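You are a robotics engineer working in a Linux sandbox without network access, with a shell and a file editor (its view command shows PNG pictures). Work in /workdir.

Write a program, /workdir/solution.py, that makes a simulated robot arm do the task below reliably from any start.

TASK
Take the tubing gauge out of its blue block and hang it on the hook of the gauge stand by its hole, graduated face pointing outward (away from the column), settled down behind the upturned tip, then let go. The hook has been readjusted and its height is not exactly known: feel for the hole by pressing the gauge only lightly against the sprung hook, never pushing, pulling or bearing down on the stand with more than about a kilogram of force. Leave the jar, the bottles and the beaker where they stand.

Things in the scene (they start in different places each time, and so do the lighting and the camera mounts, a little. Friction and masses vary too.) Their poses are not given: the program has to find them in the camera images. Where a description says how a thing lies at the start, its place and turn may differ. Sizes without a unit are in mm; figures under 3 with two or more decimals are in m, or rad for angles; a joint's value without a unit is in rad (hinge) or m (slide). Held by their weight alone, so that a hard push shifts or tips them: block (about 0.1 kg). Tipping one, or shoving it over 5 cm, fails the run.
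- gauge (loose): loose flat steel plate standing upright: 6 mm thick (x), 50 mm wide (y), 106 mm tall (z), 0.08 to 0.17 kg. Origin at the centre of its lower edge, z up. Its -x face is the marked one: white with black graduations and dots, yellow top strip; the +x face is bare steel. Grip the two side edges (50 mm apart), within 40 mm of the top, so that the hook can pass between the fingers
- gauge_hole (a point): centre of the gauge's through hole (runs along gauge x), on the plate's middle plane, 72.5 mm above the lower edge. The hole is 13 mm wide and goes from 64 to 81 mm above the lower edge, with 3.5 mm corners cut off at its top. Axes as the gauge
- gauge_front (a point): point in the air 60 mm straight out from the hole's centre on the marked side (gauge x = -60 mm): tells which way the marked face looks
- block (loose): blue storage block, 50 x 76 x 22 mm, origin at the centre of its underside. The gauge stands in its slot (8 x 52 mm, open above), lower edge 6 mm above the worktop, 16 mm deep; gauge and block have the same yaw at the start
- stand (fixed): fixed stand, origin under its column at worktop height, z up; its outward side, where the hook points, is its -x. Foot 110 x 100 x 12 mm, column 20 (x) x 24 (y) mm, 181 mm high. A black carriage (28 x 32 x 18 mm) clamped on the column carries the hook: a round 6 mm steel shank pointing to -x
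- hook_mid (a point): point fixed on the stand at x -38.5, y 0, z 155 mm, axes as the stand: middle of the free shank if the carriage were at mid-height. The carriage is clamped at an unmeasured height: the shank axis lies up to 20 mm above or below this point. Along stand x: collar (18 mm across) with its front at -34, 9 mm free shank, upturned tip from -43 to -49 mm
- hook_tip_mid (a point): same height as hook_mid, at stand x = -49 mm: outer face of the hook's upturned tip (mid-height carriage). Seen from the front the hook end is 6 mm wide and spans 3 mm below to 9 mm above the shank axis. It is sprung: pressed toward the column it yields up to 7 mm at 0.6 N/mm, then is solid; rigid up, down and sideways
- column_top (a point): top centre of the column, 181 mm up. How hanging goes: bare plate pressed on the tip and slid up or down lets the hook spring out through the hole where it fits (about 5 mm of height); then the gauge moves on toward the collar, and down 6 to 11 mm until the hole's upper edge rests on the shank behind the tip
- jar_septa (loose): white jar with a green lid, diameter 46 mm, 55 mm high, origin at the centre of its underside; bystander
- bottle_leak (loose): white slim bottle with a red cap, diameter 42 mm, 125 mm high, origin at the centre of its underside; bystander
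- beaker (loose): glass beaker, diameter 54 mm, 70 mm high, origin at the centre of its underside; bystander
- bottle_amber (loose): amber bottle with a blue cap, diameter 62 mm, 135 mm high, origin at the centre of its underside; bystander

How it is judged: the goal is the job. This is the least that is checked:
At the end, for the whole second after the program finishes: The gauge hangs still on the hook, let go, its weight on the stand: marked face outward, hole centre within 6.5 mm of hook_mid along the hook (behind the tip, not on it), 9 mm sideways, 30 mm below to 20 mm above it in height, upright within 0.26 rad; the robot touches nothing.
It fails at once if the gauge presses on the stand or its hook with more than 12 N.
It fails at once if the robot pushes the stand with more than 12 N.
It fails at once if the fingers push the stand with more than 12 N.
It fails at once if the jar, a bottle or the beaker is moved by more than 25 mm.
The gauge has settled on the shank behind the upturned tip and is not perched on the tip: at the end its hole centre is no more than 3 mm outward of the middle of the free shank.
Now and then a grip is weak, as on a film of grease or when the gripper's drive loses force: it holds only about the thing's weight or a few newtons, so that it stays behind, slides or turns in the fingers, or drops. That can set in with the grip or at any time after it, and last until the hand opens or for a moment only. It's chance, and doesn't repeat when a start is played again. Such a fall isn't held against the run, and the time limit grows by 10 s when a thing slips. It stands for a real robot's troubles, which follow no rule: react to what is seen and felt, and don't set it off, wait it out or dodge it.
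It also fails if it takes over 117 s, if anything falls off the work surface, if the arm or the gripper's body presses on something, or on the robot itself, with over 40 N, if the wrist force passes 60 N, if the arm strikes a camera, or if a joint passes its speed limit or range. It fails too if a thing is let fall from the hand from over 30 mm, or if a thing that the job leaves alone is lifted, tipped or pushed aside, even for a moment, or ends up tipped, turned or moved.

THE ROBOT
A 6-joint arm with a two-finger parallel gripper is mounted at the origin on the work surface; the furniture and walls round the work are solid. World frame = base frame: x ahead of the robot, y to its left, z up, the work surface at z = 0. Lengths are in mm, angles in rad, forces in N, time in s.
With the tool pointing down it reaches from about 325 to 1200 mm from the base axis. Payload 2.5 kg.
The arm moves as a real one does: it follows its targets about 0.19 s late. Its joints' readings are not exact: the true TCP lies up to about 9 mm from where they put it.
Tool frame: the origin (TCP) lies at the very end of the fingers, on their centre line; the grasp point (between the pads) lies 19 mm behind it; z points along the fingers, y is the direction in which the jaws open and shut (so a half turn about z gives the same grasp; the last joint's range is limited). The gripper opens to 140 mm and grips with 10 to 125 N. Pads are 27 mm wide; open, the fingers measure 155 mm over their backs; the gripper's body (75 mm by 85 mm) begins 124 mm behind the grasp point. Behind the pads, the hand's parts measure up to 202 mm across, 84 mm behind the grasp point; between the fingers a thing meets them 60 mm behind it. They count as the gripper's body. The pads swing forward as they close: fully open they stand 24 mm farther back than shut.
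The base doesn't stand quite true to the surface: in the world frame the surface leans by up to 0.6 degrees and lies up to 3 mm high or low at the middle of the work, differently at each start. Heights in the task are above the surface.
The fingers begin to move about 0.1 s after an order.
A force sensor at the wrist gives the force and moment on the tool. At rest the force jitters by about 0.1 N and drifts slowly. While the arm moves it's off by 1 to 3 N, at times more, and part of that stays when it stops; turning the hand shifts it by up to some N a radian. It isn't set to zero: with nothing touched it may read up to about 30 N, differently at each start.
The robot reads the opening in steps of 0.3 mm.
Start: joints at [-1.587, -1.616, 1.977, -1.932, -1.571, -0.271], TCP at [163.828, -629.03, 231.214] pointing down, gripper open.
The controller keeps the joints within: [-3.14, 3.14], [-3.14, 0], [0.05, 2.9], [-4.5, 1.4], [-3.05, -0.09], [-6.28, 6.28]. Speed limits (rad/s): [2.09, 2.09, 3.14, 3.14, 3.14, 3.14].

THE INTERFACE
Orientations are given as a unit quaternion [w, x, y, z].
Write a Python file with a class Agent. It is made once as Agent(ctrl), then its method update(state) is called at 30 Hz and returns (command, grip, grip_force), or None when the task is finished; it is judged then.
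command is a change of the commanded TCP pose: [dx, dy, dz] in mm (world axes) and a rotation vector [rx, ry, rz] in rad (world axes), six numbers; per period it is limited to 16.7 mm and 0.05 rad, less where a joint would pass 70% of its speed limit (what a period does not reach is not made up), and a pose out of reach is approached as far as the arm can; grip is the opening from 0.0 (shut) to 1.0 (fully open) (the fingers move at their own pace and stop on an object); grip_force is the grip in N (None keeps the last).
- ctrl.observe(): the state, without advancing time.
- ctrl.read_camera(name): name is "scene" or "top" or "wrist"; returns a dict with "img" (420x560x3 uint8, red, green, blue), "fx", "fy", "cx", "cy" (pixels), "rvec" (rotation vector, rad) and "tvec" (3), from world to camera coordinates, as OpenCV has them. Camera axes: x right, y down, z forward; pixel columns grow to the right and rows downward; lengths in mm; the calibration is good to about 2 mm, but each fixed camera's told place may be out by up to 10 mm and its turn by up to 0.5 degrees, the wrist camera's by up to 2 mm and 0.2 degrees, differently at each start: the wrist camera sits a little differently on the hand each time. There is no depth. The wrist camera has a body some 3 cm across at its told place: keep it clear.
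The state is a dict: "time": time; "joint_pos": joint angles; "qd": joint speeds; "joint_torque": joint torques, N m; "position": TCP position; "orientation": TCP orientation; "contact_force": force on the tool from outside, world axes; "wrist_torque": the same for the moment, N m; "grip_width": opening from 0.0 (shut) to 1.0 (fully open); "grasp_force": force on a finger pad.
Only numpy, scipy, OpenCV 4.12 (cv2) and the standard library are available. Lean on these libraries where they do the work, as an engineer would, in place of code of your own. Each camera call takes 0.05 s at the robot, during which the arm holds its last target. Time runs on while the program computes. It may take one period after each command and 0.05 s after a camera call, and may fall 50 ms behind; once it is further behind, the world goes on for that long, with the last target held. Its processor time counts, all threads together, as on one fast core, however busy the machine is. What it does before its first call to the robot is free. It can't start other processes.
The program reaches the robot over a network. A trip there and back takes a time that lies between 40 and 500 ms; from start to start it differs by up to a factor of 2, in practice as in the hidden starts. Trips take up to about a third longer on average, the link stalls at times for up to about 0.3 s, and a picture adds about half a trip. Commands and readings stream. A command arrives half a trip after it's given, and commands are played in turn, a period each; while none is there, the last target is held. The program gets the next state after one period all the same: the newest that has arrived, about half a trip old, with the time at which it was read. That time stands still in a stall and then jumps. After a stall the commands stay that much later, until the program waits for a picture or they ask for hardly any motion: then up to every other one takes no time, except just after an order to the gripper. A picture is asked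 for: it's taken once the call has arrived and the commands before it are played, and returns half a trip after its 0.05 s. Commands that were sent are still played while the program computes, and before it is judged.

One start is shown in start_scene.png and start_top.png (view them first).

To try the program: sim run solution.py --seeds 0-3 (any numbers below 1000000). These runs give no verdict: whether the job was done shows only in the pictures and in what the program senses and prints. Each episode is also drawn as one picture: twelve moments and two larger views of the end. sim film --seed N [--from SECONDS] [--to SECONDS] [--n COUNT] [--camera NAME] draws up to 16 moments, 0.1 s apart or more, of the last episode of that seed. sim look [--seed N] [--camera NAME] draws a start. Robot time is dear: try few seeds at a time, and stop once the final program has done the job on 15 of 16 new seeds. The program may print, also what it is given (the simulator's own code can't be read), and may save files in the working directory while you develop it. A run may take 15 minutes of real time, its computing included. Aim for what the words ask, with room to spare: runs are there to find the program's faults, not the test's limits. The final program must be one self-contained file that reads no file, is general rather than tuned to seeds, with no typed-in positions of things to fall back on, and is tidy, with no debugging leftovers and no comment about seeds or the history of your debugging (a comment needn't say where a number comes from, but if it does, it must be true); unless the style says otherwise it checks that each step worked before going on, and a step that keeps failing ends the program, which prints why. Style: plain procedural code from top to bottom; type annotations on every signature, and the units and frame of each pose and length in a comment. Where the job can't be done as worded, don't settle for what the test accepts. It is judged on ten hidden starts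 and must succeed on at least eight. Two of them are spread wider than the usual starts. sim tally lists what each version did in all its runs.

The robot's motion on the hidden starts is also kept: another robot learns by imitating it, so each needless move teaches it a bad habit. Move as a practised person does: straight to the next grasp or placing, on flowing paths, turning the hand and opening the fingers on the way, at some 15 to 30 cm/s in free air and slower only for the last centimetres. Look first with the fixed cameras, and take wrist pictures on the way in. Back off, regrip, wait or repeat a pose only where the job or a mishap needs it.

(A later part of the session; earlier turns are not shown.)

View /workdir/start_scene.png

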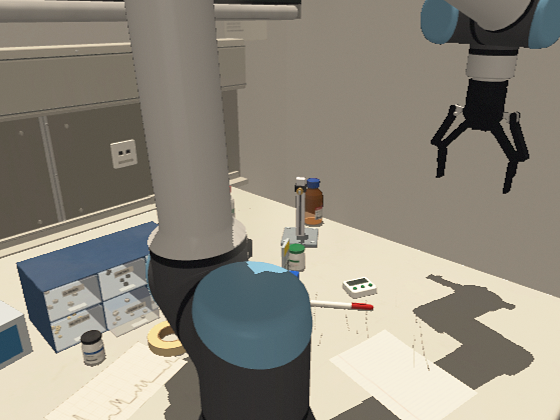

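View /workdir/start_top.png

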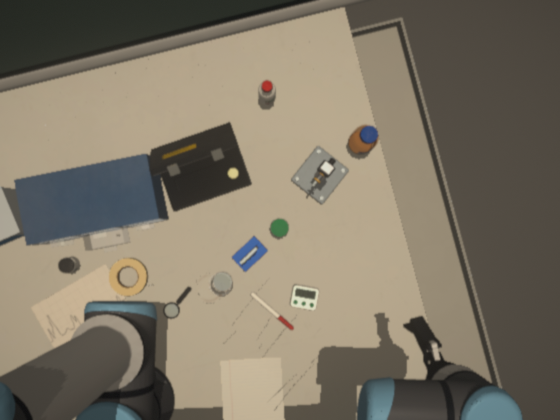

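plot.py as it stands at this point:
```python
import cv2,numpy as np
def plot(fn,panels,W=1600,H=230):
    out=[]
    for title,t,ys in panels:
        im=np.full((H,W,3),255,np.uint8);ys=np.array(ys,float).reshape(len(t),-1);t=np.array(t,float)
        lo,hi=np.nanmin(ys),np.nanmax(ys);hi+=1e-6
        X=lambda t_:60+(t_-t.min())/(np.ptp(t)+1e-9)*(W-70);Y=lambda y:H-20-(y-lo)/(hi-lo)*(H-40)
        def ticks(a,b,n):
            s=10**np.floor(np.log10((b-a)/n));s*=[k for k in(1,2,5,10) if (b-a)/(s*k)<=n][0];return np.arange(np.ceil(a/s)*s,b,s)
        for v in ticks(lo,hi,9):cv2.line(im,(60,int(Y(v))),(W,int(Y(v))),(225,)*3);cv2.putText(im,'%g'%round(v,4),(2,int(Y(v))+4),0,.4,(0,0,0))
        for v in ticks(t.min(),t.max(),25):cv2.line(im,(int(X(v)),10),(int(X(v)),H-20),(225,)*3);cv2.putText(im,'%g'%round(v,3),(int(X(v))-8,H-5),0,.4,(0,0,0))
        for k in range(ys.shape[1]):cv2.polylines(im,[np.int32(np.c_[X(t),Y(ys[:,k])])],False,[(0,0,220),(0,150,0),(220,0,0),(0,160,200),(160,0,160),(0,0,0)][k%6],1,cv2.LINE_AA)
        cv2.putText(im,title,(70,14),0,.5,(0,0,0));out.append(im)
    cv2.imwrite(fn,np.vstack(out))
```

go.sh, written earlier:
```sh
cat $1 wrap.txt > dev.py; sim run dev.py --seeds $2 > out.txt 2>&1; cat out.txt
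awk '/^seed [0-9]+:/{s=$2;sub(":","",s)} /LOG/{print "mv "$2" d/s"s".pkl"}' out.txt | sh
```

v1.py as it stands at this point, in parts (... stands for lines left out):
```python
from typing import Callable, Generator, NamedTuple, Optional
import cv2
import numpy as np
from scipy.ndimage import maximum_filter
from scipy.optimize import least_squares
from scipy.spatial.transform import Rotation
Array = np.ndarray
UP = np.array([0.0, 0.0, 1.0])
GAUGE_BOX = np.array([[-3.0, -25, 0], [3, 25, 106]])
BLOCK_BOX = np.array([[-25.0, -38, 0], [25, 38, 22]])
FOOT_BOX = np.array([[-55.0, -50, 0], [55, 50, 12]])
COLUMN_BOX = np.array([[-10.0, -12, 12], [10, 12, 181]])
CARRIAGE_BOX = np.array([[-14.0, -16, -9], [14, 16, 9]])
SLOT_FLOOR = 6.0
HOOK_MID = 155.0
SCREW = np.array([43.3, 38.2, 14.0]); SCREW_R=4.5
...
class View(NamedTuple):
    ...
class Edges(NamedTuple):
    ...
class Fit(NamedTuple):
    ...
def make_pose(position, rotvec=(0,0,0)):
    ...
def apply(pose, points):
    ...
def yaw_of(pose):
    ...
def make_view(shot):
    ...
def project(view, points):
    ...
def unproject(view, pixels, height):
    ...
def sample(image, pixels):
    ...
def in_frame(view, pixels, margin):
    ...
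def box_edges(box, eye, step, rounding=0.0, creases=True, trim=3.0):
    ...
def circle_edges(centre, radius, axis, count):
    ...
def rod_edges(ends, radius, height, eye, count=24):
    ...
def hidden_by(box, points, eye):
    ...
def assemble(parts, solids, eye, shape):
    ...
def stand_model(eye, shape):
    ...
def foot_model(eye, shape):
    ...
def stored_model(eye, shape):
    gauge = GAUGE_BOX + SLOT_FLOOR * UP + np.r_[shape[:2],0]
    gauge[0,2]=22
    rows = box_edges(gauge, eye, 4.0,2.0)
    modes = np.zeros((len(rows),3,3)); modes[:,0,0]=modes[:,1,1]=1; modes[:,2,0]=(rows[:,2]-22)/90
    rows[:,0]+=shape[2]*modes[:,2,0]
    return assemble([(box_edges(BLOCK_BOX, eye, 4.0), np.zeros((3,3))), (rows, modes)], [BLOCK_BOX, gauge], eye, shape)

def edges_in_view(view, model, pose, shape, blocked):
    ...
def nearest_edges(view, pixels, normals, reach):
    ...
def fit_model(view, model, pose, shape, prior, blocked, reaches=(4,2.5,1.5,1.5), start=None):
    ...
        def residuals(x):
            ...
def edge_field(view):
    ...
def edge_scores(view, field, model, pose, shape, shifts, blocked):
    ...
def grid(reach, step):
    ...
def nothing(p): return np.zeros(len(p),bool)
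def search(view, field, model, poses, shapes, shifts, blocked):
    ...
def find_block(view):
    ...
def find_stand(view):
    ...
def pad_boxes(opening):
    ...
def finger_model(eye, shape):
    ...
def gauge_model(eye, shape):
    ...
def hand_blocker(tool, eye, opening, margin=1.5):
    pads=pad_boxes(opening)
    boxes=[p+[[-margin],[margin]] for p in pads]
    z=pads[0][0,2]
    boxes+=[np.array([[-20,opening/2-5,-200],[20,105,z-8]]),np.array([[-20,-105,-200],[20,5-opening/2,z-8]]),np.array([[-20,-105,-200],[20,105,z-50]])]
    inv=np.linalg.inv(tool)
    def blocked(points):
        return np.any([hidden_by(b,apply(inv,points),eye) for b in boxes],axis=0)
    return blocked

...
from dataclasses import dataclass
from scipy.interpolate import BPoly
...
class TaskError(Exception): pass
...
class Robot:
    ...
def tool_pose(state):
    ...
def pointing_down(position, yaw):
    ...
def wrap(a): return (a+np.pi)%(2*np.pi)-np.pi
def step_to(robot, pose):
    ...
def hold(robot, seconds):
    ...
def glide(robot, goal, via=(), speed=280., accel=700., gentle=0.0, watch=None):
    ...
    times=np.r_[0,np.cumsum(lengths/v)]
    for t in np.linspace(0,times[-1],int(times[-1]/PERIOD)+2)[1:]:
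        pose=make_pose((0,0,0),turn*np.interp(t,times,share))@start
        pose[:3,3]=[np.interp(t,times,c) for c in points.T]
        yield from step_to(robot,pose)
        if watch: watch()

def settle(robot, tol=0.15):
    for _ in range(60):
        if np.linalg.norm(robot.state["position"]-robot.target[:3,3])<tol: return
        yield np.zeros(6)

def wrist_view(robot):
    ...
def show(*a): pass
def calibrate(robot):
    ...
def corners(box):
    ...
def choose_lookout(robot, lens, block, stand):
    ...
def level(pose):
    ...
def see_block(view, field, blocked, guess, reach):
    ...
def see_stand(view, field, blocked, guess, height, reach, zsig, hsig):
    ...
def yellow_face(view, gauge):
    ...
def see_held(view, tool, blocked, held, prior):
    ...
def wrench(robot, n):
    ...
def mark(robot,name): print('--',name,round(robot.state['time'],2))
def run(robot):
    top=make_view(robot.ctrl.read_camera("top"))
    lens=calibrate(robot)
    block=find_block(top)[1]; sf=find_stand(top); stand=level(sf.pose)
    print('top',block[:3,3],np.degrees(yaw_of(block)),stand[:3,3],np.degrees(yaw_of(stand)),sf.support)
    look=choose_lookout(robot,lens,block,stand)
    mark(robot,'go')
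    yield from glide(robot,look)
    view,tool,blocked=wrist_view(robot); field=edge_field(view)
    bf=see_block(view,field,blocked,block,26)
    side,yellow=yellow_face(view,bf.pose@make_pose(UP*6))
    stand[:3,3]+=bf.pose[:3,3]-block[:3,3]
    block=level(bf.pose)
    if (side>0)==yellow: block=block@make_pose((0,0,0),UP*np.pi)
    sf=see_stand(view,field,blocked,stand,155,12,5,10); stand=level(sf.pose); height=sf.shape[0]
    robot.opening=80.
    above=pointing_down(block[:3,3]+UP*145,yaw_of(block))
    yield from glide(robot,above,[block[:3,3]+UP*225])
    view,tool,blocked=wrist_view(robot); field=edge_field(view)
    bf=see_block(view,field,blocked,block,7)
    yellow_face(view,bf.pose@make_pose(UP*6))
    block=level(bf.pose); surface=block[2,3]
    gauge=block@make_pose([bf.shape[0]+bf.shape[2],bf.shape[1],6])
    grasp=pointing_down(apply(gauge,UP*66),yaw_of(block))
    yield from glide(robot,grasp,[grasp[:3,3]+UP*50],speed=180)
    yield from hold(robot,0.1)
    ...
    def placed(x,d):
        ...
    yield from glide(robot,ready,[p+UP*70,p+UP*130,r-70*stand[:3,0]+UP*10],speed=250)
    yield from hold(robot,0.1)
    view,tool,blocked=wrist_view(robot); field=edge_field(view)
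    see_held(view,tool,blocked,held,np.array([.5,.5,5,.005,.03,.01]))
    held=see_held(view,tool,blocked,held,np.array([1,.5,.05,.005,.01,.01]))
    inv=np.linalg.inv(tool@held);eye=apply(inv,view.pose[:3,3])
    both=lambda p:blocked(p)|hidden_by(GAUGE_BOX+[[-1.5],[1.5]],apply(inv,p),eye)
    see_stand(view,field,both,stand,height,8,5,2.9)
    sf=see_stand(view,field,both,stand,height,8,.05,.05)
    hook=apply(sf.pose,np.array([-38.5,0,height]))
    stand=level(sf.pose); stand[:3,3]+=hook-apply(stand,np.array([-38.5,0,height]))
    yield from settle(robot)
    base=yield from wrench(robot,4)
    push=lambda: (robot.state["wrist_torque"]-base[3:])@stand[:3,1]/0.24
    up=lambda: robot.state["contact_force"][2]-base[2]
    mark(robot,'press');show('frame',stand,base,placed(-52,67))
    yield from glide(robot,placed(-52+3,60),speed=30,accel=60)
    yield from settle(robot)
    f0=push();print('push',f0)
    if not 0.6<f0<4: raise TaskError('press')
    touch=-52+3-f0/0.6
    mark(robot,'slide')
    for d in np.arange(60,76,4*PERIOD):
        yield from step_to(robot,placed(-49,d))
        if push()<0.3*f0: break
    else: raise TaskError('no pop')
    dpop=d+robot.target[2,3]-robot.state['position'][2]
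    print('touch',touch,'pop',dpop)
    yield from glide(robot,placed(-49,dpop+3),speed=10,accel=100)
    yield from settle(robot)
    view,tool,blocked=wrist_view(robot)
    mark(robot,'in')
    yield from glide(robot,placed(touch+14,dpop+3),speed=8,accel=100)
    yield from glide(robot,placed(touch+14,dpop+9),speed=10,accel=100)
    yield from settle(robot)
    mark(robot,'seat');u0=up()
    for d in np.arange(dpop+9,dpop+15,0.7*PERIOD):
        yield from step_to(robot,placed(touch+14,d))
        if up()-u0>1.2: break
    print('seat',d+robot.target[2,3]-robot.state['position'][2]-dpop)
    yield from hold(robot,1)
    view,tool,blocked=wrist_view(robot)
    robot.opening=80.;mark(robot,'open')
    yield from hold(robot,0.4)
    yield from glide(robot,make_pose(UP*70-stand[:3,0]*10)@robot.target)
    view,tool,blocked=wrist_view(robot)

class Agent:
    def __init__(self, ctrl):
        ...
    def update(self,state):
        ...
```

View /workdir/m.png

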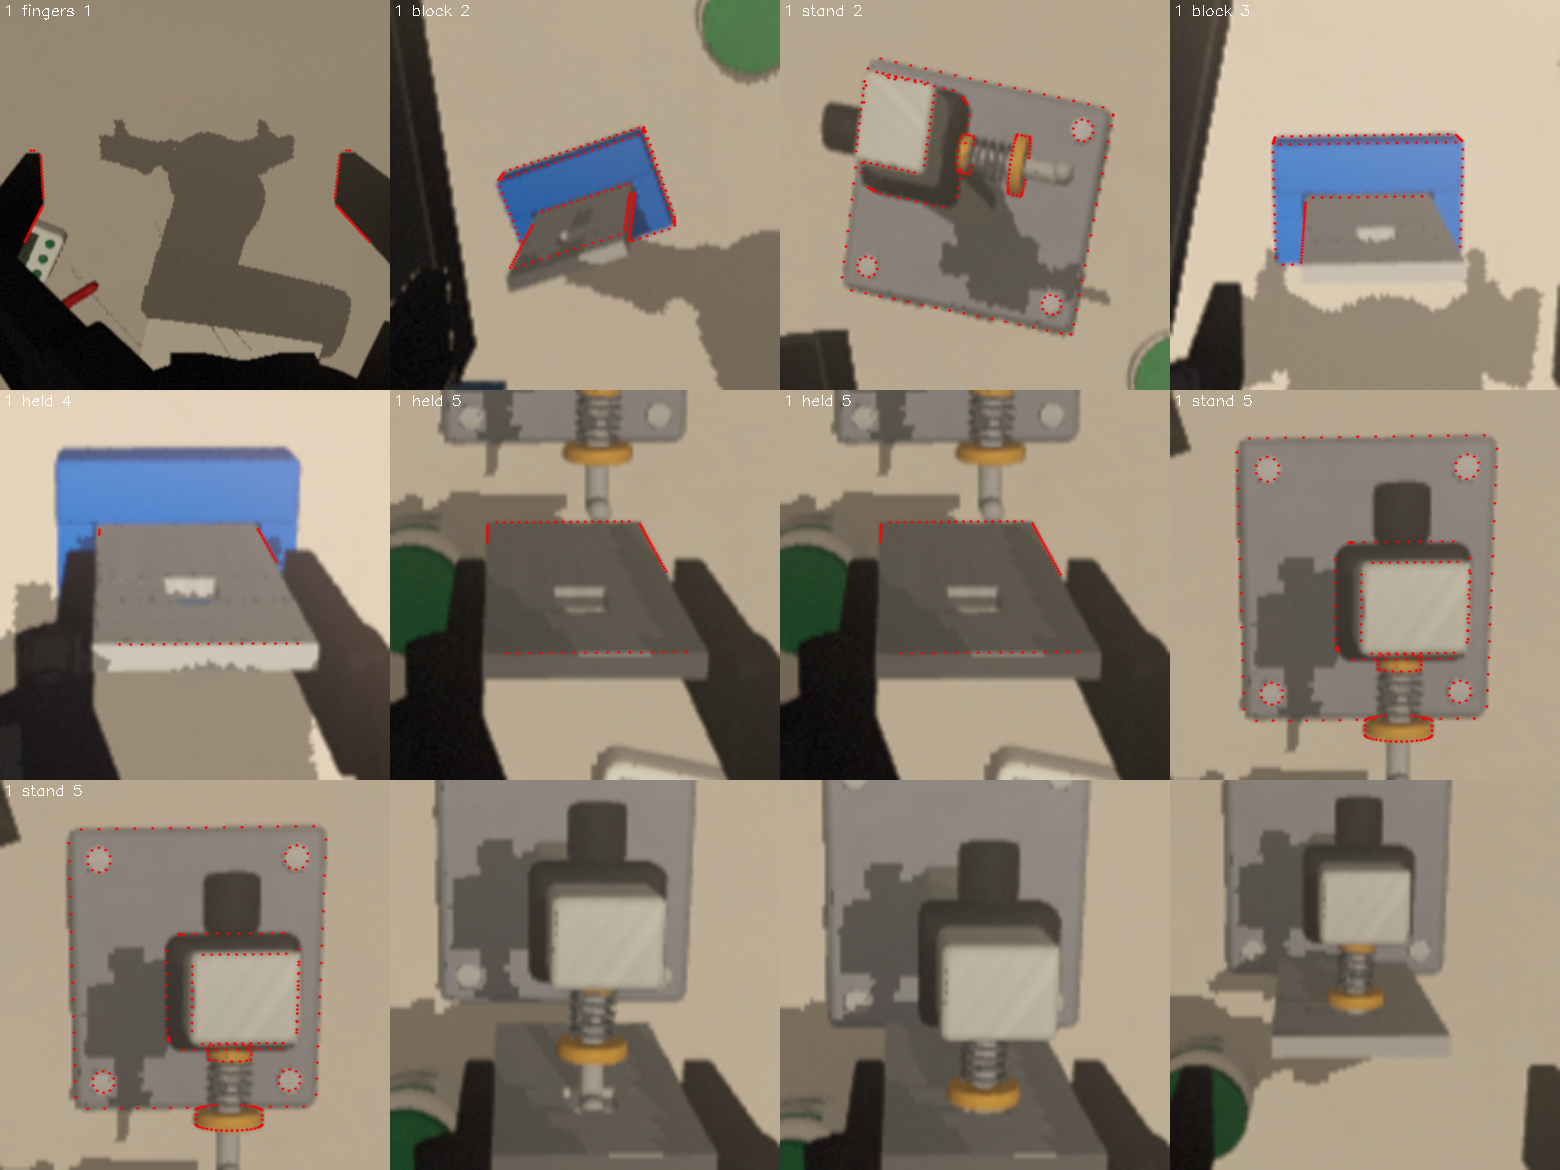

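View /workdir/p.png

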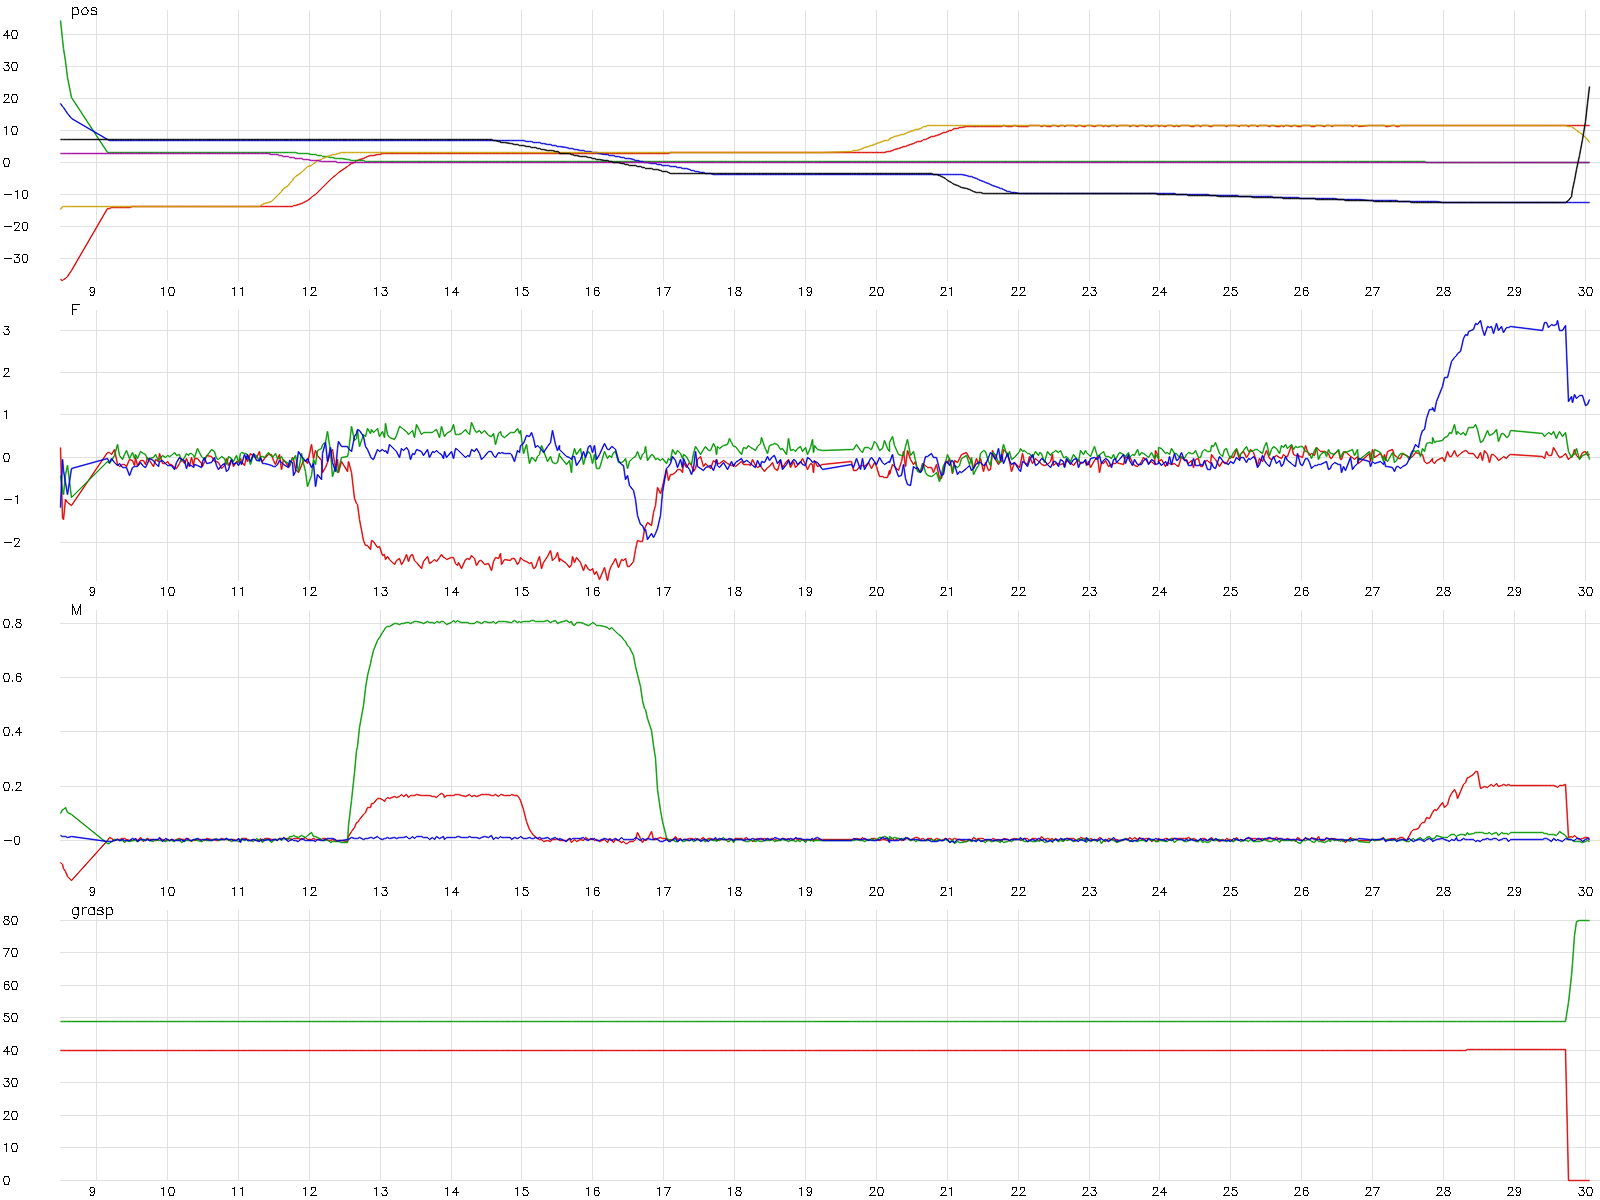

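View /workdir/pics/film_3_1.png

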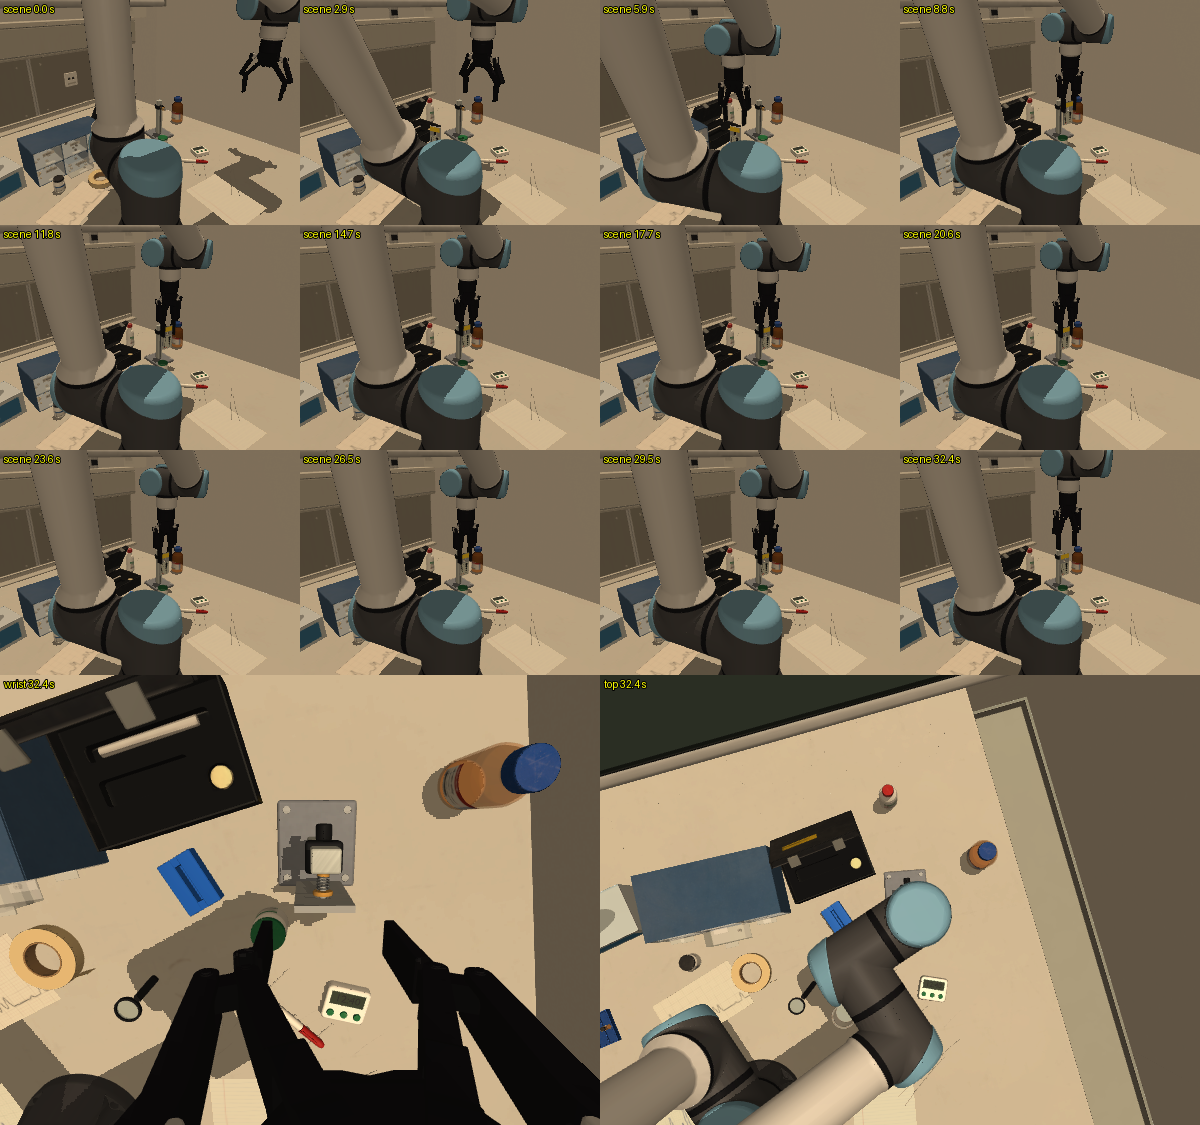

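```bash
cd /workdir; python3 - <<'E'
s=open('v1.py').read()
def rep(a,b):
    global s
    assert a in s,a
    s=s.replace(a,b)
rep("box_edges(gauge, eye, 4.0,2.0)","box_edges(gauge, eye, 3.0,trim=2.0)")
rep("""    rows[:,0]+=shape[2]*modes[:,2,0]
    return assemble([(box_edges(BLOCK_BOX, eye, 4.0), np.zeros((3,3))), (rows, modes)], [BLOCK_BOX, gauge], eye, shape)""","""    return assemble([(box_edges(BLOCK_BOX, eye, 4.0), np.zeros((3,3))), (rows, modes)], [BLOCK_BOX, gauge], eye, shape*[1,1,0])""")
rep("[20,105,z-50]","[20,105,z-75]")
rep("def settle(robot, tol=0.15)","def settle(robot, tol=0.7)")
rep("""    see_stand(view,field,both,stand,height,8,5,2.9)
    sf=see_stand(view,field,both,stand,height,8,.05,.05)
    hook=apply(sf.pose,np.array([-38.5,0,height]))
""","""    sf=see_stand(view,field,both,stand,height,8,5,2.9)
    hook=apply(sf.pose,np.array([-38.5,0,sf.shape[0]]))
    hook=unproject(view,project(view,hook[None]),surface+height)[0]
""")
rep("/0.24","/0.335")
rep("placed(-52+3,60),speed=30,accel=60)","placed(-52+3,60),[placed(-62,60)[:3,3]],speed=40,accel=100)")
rep("""    yield from settle(robot)
    f0=push()""","""    yield from settle(robot);yield from hold(robot,.15)
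    f0=push()""")
rep("touch=-52+3-f0/0.6","touch=-52+3-f0/0.6+(robot.state['position']-robot.target[:3,3])@stand[:3,0]")
rep("""    yield from settle(robot)
    view,tool,blocked=wrist_view(robot)
    mark(robot,'in')""","""    view,tool,blocked=wrist_view(robot)
    see_held(view,tool,blocked,held,np.array([.5,.5,5,.005,.03,.01]))
    mark(robot,'in')""")
rep("speed=8,","speed=15,");rep("dpop+9),speed=10","dpop+10),speed=12");rep("""    yield from settle(robot)
    mark(robot,'seat');u0=up()""","    mark(robot,'seat');u0=up()");rep("np.arange(dpop+9,dpop+15,0.7*PERIOD)","np.arange(dpop+10,dpop+15,1.0*PERIOD)")
rep("""    yield from hold(robot,1)
    view,tool,blocked=wrist_view(robot)
""","")
open('v2.py','w').write(s)
E
python3 -c "
import pickle,numpy as np
from plot import plot
L=pickle.load(open('d/s1.pkl','rb'))['log']
g=lambda k:np.array([l[0][k] for l in L]);t=g('time');T=np.array([l[1][:3,3] for l in L])
plot('p.png',[('pos',t,g('position')),('err',t,np.clip(g('position')-T,-1,1)),('F',t,g('contact_force')-g('contact_force')[0]),('M',t,g('wrist_torque')),('w',t,np.c_[g('grasp_force'),g('grip_width')*140])])"
bash go.sh v2.py 2-7
```

View /workdir/p.png

```text
seed 2: ran (20.41 s, 0.52 s of it while the program computed)
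  peaks (forces smoothed over 0.04 s; joint_speed as a share of its limit): {'wrist_N': 11.74, 'joint_speed': 0.47}
  printed:
    mount [  81.67  -22.3  -223.62] [-0.2  -0.19  1.56] fingers [-1.62 -0.16 -0.09] [140.05] 0.9375
    top [ 439.81 -213.31    0.  ] 45.66727828979492 [ 533.73 -480.36    0.34] -36.31447587606033 0.8571428571428571
    lookout (100, 0, -0.6, 0, np.float64(1.0), np.float64(0.38163642560803784), np.float64(0.5006641188211318))
    -- go 0.0
    block 0.77 [ 438.66 -215.      2.51] 45.7 [-0.51  0.05  0.3 ] [0.48 0.25 1.3 ] 0.76
    yellow [0.89 0.88 0.88 0.88 0.88 0.88 0.89] -1.0
    stand 0.71 [ 533.55 -484.14    2.77] -35.8 [-0.64 -0.25] [152.64  -0.01] [0.31 0.15 0.67 0.36] 0.93
    block 0.81 [ 439.94 -214.53    2.05] -134.9 [ 0.81  0.14 -0.04] [0.2  0.17 0.9 ] 0.89
    yellow [0.89 0.89 0.89 0.89 0.89 0.9  0.9 ] 1.0
    -- close 5.78
    width 48.76 39.67704702168703
    held [ 0.47 -0.07  0.  ] [-0.02  0.04  0.13] hole [ 0.52 -0.04  0.  ] [0.43 0.23 0.05 0.   0.   0.01] 0.94
    held [-0.5   0.01  1.61] [-0.02  0.63 -0.06] hole [0.31 0.04 1.61] [0.28 0.17 1.07 0.   0.   0.01] 0.86
    held [-0.89 -0.12  0.  ] [0.05 0.48 0.08] hole [-0.28 -0.18 -0.  ] [0.14 0.15 0.05 0.   0.   0.01] 0.86
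    stand 0.71 [ 530.5  -485.27    4.06] -35.8 [-0.85  0.21] [152.57   0.  ] [0.13 0.12 0.54 0.64] 0.91
    -- press 9.33
    push 2.051929414855403
    -- slide 10.88
    touch -52.77468056050243 pop 66.61543972253537
    held [0.01 0.03 0.16] [0.   0.11 0.05] hole [0.15 0.03 0.16] [0.27 0.16 1.08 0.   0.   0.01] 0.87
    -- in 13.61
    -- seat 15.28
    seat 11.729055718634925
    -- open 17.48
    LOG d/r_-0.593_-5.609.pkl 18.6583
seed 3: ran (19.97 s, 0.43 s of it while the program computed)
  peaks (forces smoothed over 0.04 s; joint_speed as a share of its limit): {'wrist_N': 8.53, 'joint_speed': 0.44}
  printed:
    mount [  81.67  -22.31 -223.6 ] [-0.2  -0.19  1.56] fingers [-0.64 -0.38  0.31] [140.93] 0.9375
    top [ 402.8  -270.68    0.  ] 92.44368982315063 [ 550.7  -449.05    0.44] -13.821222309706101 1.0
    lookout (60, 0, -0.3, 0, np.float64(1.0), np.float64(0.32047343605997974), np.float64(0.4649032515134037))
    -- go 0.0
    block 0.67 [ 409.71 -263.03    0.47] 92.7 [-0.61  0.22  1.03] [0.4  0.18 1.17] 0.81
    yellow [0.9 0.9 0.9 0.9 0.9 0.9 0.9] -1.0
    stand 0.66 [ 558.09 -442.83    4.02] -13.4 [-1.7   0.37] [153.12   0.  ] [0.3  0.13 0.66 0.33] 0.95
    block 0.7 [ 409.77 -262.22    0.6 ] -87.6 [ 0.87 -0.02 -0.86] [0.22 0.16 0.99] 0.83
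    yellow [0.91 0.91 0.91 0.91 0.91 0.91 0.91] 1.0
    -- close 5.83
    width 48.76 39.40719958394766
    held [ 0.43 -0.23  0.  ] [ 0.07 -0.22  0.09] hole [ 0.15 -0.32  0.  ] [0.46 0.27 0.05 0.   0.   0.01] 0.75
    held [0.17 0.27 0.62] [-0.01  0.09 -0.08] hole [0.28 0.29 0.62] [0.28 0.18 1.09 0.   0.   0.01] 0.79
    held [0.07 0.26 0.  ] [ 0.04 -0.02 -0.01] hole [0.05 0.21 0.  ] [0.15 0.15 0.05 0.   0.   0.01] 0.8
    stand 0.62 [ 556.41 -442.92    3.44] -13.4 [-1.79  0.33] [153.44   0.  ] [0.12 0.12 0.53 0.66] 0.9
    -- press 9.16
    push 1.701525741504673
    -- slide 10.56
    touch -52.27291408670844 pop 65.6100921561293
    held [0.25 0.18 1.15] [-0.01  0.14 -0.02] hole [0.42 0.19 1.15] [0.27 0.17 1.06 0.   0.   0.01] 0.77
    -- in 13.19
    -- seat 14.89
    seat 11.616678802164387
    -- open 16.93
    LOG d/r_7.226_-0.061.pkl 18.0833
seed 4: ran (19.0 s, 0.44 s of it while the program computed)
  peaks (forces smoothed over 0.04 s; joint_speed as a share of its limit): {'wrist_N': 11.03, 'joint_speed': 0.4}
  printed:
    mount [  81.67  -22.31 -223.61] [-0.2  -0.19  1.56] fingers [ 0.28 -0.46  1.33] [140.06] 0.9375
    top [ 413.17 -246.6     0.  ] 96.6990065574646 [ 556.38 -421.25    0.42] -36.38598606863543 0.9571428571428572
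    lookout (60, 0, -0.3, 0, np.float64(1.0), np.float64(0.3167333123132427), np.float64(0.453230681286158))
    -- go 0.0
    block 0.75 [ 425.8  -252.76    8.24] 96.7 [-0.2  -0.15  0.38] [0.34 0.18 1.21] 0.89
    yellow [0.91 0.91 0.91 0.91 0.9  0.91 0.92] -1.0
    stand 0.67 [ 573.27 -427.36    6.82] -36.1 [-0.19  0.69] [153.61   0.  ] [0.29 0.19 0.65 0.29] 0.91
    block 0.8 [ 426.55 -251.14    3.96] -82.8 [ 0.76  0.01 -1.18] [0.2  0.16 0.92] 0.92
    yellow [0.91 0.91 0.91 0.91 0.91 0.91 0.91] 1.0
    -- close 5.53
    width 48.76 39.69351835548878
    held [ 0.29 -0.5   0.  ] [ 0.01 -0.22  0.05] hole [ 0.02 -0.5   0.  ] [0.45 0.25 0.05 0.   0.   0.01] 0.96
    held [0.48 0.16 0.47] [-0.04 -0.21  0.01] hole [0.22 0.22 0.47] [0.27 0.16 1.03 0.   0.   0.01] 0.99
    held [0.4  0.13 0.  ] [-0.02 -0.27  0.04] hole [0.05 0.15 0.  ] [0.14 0.15 0.05 0.   0.   0.01] 0.99
    stand 0.68 [ 572.54 -427.23    6.73] -36.1 [-0.14  0.87] [152.46  -0.01] [0.12 0.12 0.53 0.69] 0.89
    -- press 8.38
    push 1.982709403023892
    -- slide 9.84
    touch -52.67085468343628 pop 66.65467018126665
    held [0.17 0.08 0.8 ] [-0.07  0.15 -0.08] hole [0.36 0.17 0.8 ] [0.27 0.16 1.03 0.   0.   0.01] 0.94
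    -- in 12.46
    -- seat 14.11
    seat 11.644662705870644
    -- open 16.17
    LOG d/r_-17.948_-1.472.pkl 17.3333
seed 5: ran (20.27 s, 0.51 s of it while the program computed)
  peaks (forces smoothed over 0.04 s; joint_speed as a share of its limit): {'wrist_N': 8.75, 'joint_speed': 0.4}
  printed:
    mount [  81.67  -22.3  -223.6 ] [-0.2  -0.19  1.56] fingers [0.94 0.07 1.14] [140.44] 0.9375
    top [ 363.26 -265.05    0.  ] 65.6537857055664 [ 574.94 -425.5     0.14] -27.27611628837963 0.9857142857142858
    lookout (100, -25, 0, 0, np.float64(1.0), np.float64(0.35469299466770154), np.float64(0.5287922080204509))
    -- go 0.0
    block 0.76 [ 368.77 -269.92    1.4 ] 66.6 [-0.6   0.17  0.61] [0.47 0.27 1.39] 0.77
    yellow [0.87 0.87 0.86 0.87 0.87 0.87 0.87] -1.0
    stand 0.75 [ 584.14 -430.7     1.66] -27.0 [-0.33 -0.04] [153.72  -0.  ] [0.29 0.2  0.64 0.25] 0.96
    block 0.84 [ 369.05 -269.32    4.06] -114.1 [ 0.87  0.4  -0.28] [0.2  0.17 0.96] 0.87
    yellow [0.88 0.88 0.88 0.88 0.87 0.88 0.88] 1.0
    -- close 5.74
    width 48.49499999999999 39.22305288035275
    held [ 0.84 -0.09 -0.  ] [-0.09  0.1   0.07] hole [ 0.96  0.03 -0.  ] [0.42 0.22 0.05 0.   0.   0.01] 0.91
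    held [-1.02 -0.59 -1.06] [-0.13  0.31 -0.31] hole [-0.63 -0.43 -1.06] [0.28 0.18 1.09 0.   0.   0.01] 0.99
    held [-0.8  -0.47 -0.  ] [-0.17  0.43 -0.24] hole [-0.25 -0.25 -0.01] [0.15 0.17 0.05 0.   0.   0.01] 0.99
    stand 0.75 [ 584.65 -428.78    3.02] -27.0 [-0.72 -0.13] [152.15   0.  ] [0.12 0.12 0.54 0.7 ] 0.91
    -- press 9.07
    push 1.84351125093429
    -- slide 10.71
    touch -52.389084090658024 pop 67.73422154893996
    held [-0.46 -0.28 -2.14] [-0.07 -0.25  0.  ] hole [-0.77 -0.2  -2.14] [0.26 0.16 1.07 0.   0.   0.01] 0.98
    -- in 13.68
    -- seat 15.38
    seat 11.618528258798364
    -- open 17.38
    LOG d/r_3.555_-18.075.pkl 18.55
seed 6: ran (20.75 s, 0.41 s of it while the program computed)
  peaks (forces smoothed over 0.04 s; joint_speed as a share of its limit): {'wrist_N': 8.9, 'joint_speed': 0.51}
  printed:
    mount [  81.67  -22.32 -223.6 ] [-0.2  -0.19  1.56] fingers [-1.01  0.22  0.2 ] [141.11] 0.9375
    top [ 448.32 -225.84    0.  ] 77.54496002197267 [ 483.98 -484.48    0.56] -26.966762092052274 0.9714285714285714
    lookout (140, 25, -0.6, 0, np.float64(1.0), np.float64(0.45833801332075574), np.float64(0.4458175434131987))
    -- go 0.0
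    block 0.78 [ 454.31 -223.78    9.96] 77.0 [-0.54 -0.19  0.83] [0.6  0.26 1.29] 0.83
    yellow [0.92 0.92 0.92 0.92 0.93 0.93 0.93] -1.0
    stand 0.73 [ 490.17 -482.57    9.7 ] -27.5 [0.14 0.37] [168.4    0.02] [0.27 0.13 0.6  0.35] 0.91
    block 0.84 [ 456.04 -221.6     6.61] -102.6 [ 0.77 -0.01 -1.12] [0.21 0.17 0.95] 0.93
    yellow [0.93 0.93 0.93 0.93 0.93 0.94 0.93] 1.0
    -- close 5.98
    width 49.28999999999999 21.073952559381723
    held [ 0.73 -0.26  0.  ] [ 0.03 -0.21  0.2 ] hole [ 0.46 -0.31  0.  ] [0.46 0.27 0.05 0.   0.   0.01] 0.98
    held [0.13 0.32 1.02] [-0.06  0.1  -0.08] hole [0.26 0.39 1.02] [0.26 0.16 0.99 0.   0.   0.01] 0.96
    held [-0.09  0.26  0.  ] [ 0.01 -0.03 -0.06] hole [-0.13  0.24  0.  ] [0.14 0.15 0.05 0.   0.   0.01] 0.95
    stand 0.74 [ 488.35 -482.93    9.05] -27.3 [-0.02  0.49] [168.97   0.01] [0.13 0.13 0.57 0.69] 0.91
    -- press 9.34
    push 0.6513930316555485
    -- slide 10.86
    touch -50.36420622617024 pop 64.27196505471423
    held [-1.1   0.94 -0.83] [-0.18  0.63 -0.54] hole [-0.3   1.17 -0.84] [0.38 0.31 1.51 0.   0.   0.01] 0.61
    -- in 13.14
    -- seat 14.97
    seat 12.224163503258978
    -- open 17.69
    LOG d/r_-8.056_20.402.pkl 18.8833
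seed 7: ran (21.79 s, 0.41 s of it while the program computed)
  peaks (forces smoothed over 0.04 s; joint_speed as a share of its limit): {'wrist_N': 12.32, 'joint_speed': 0.39}
  printed:
    mount [  81.67  -22.32 -223.61] [-0.2  -0.19  1.56] fingers [-0.76 -0.8   0.43] [140.79] 0.9375
    top [ 356.08 -244.77    0.  ] 49.96012496948242 [ 464.74 -441.14    0.45] -29.414298390961516 0.9428571428571428
    lookout (100, 0, -0.6, 0, np.float64(1.0), np.float64(0.38793718212738776), np.float64(0.45108174614658836))
    -- go 0.0
    block 0.79 [ 358.69 -245.9     6.08] 50.3 [-0.55  0.13 -0.32] [0.48 0.24 1.28] 0.8
    yellow [0.02 0.02 0.02 0.02 0.05 0.16 0.37] -1.0
    stand 0.67 [ 467.17 -442.94    5.79] -29.5 [-0.88 -0.3 ] [146.53   0.  ] [0.29 0.19 0.72 0.35] 0.94
    block 0.79 [ 357.15 -248.76    3.73] 49.5 [ 0.74  0.28 -1.35] [0.2  0.16 0.9 ] 0.92
    yellow [0.88 0.88 0.88 0.87 0.87 0.87 0.88] 1.0
    -- close 7.32
    width 48.76 39.27228324115276
    held [-0.15 -0.64  0.  ] [ 0.02 -0.24  0.35] hole [-0.46 -0.67  0.  ] [0.48 0.29 0.05 0.   0.   0.01] 0.98
    held [0.69 0.47 0.31] [-0.02 -0.26 -0.2 ] hole [0.35 0.5  0.31] [0.28 0.18 1.05 0.   0.   0.01] 0.95
    held [0.67 0.46 0.  ] [-0.01 -0.32 -0.19] hole [0.26 0.48 0.  ] [0.14 0.16 0.05 0.   0.   0.01] 0.95
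    stand 0.69 [ 465.66 -443.64    5.51] -29.6 [-0.8  -0.07] [146.26   0.01] [0.12 0.12 0.51 0.66] 0.86
    -- press 10.59
    push 2.1785792889203623
    -- slide 12.29
    touch -53.00442171936957 pop 67.63017234439621
    held [0.31 0.1  0.82] [-0.02 -0.01 -0.09] hole [0.3  0.13 0.82] [0.27 0.16 1.04 0.   0.   0.01] 0.9
    -- in 15.22
    -- seat 16.91
    seat 11.535983443323687
    -- open 18.85
    LOG d/r_4.282_-14.334.pkl 20.0167
seed 2 drawn, picture: /workdir/pics/film_9_2.png
seed 3 drawn, picture: /workdir/pics/film_9_3.png
seed 4 drawn, picture: /workdir/pics/film_9_4.png
seed 5 drawn, picture: /workdir/pics/film_9_5.png
seed 6 drawn, picture: /workdir/pics/film_9_6.png
seed 7 drawn, picture: /workdir/pics/film_9_7.png
6 run
```

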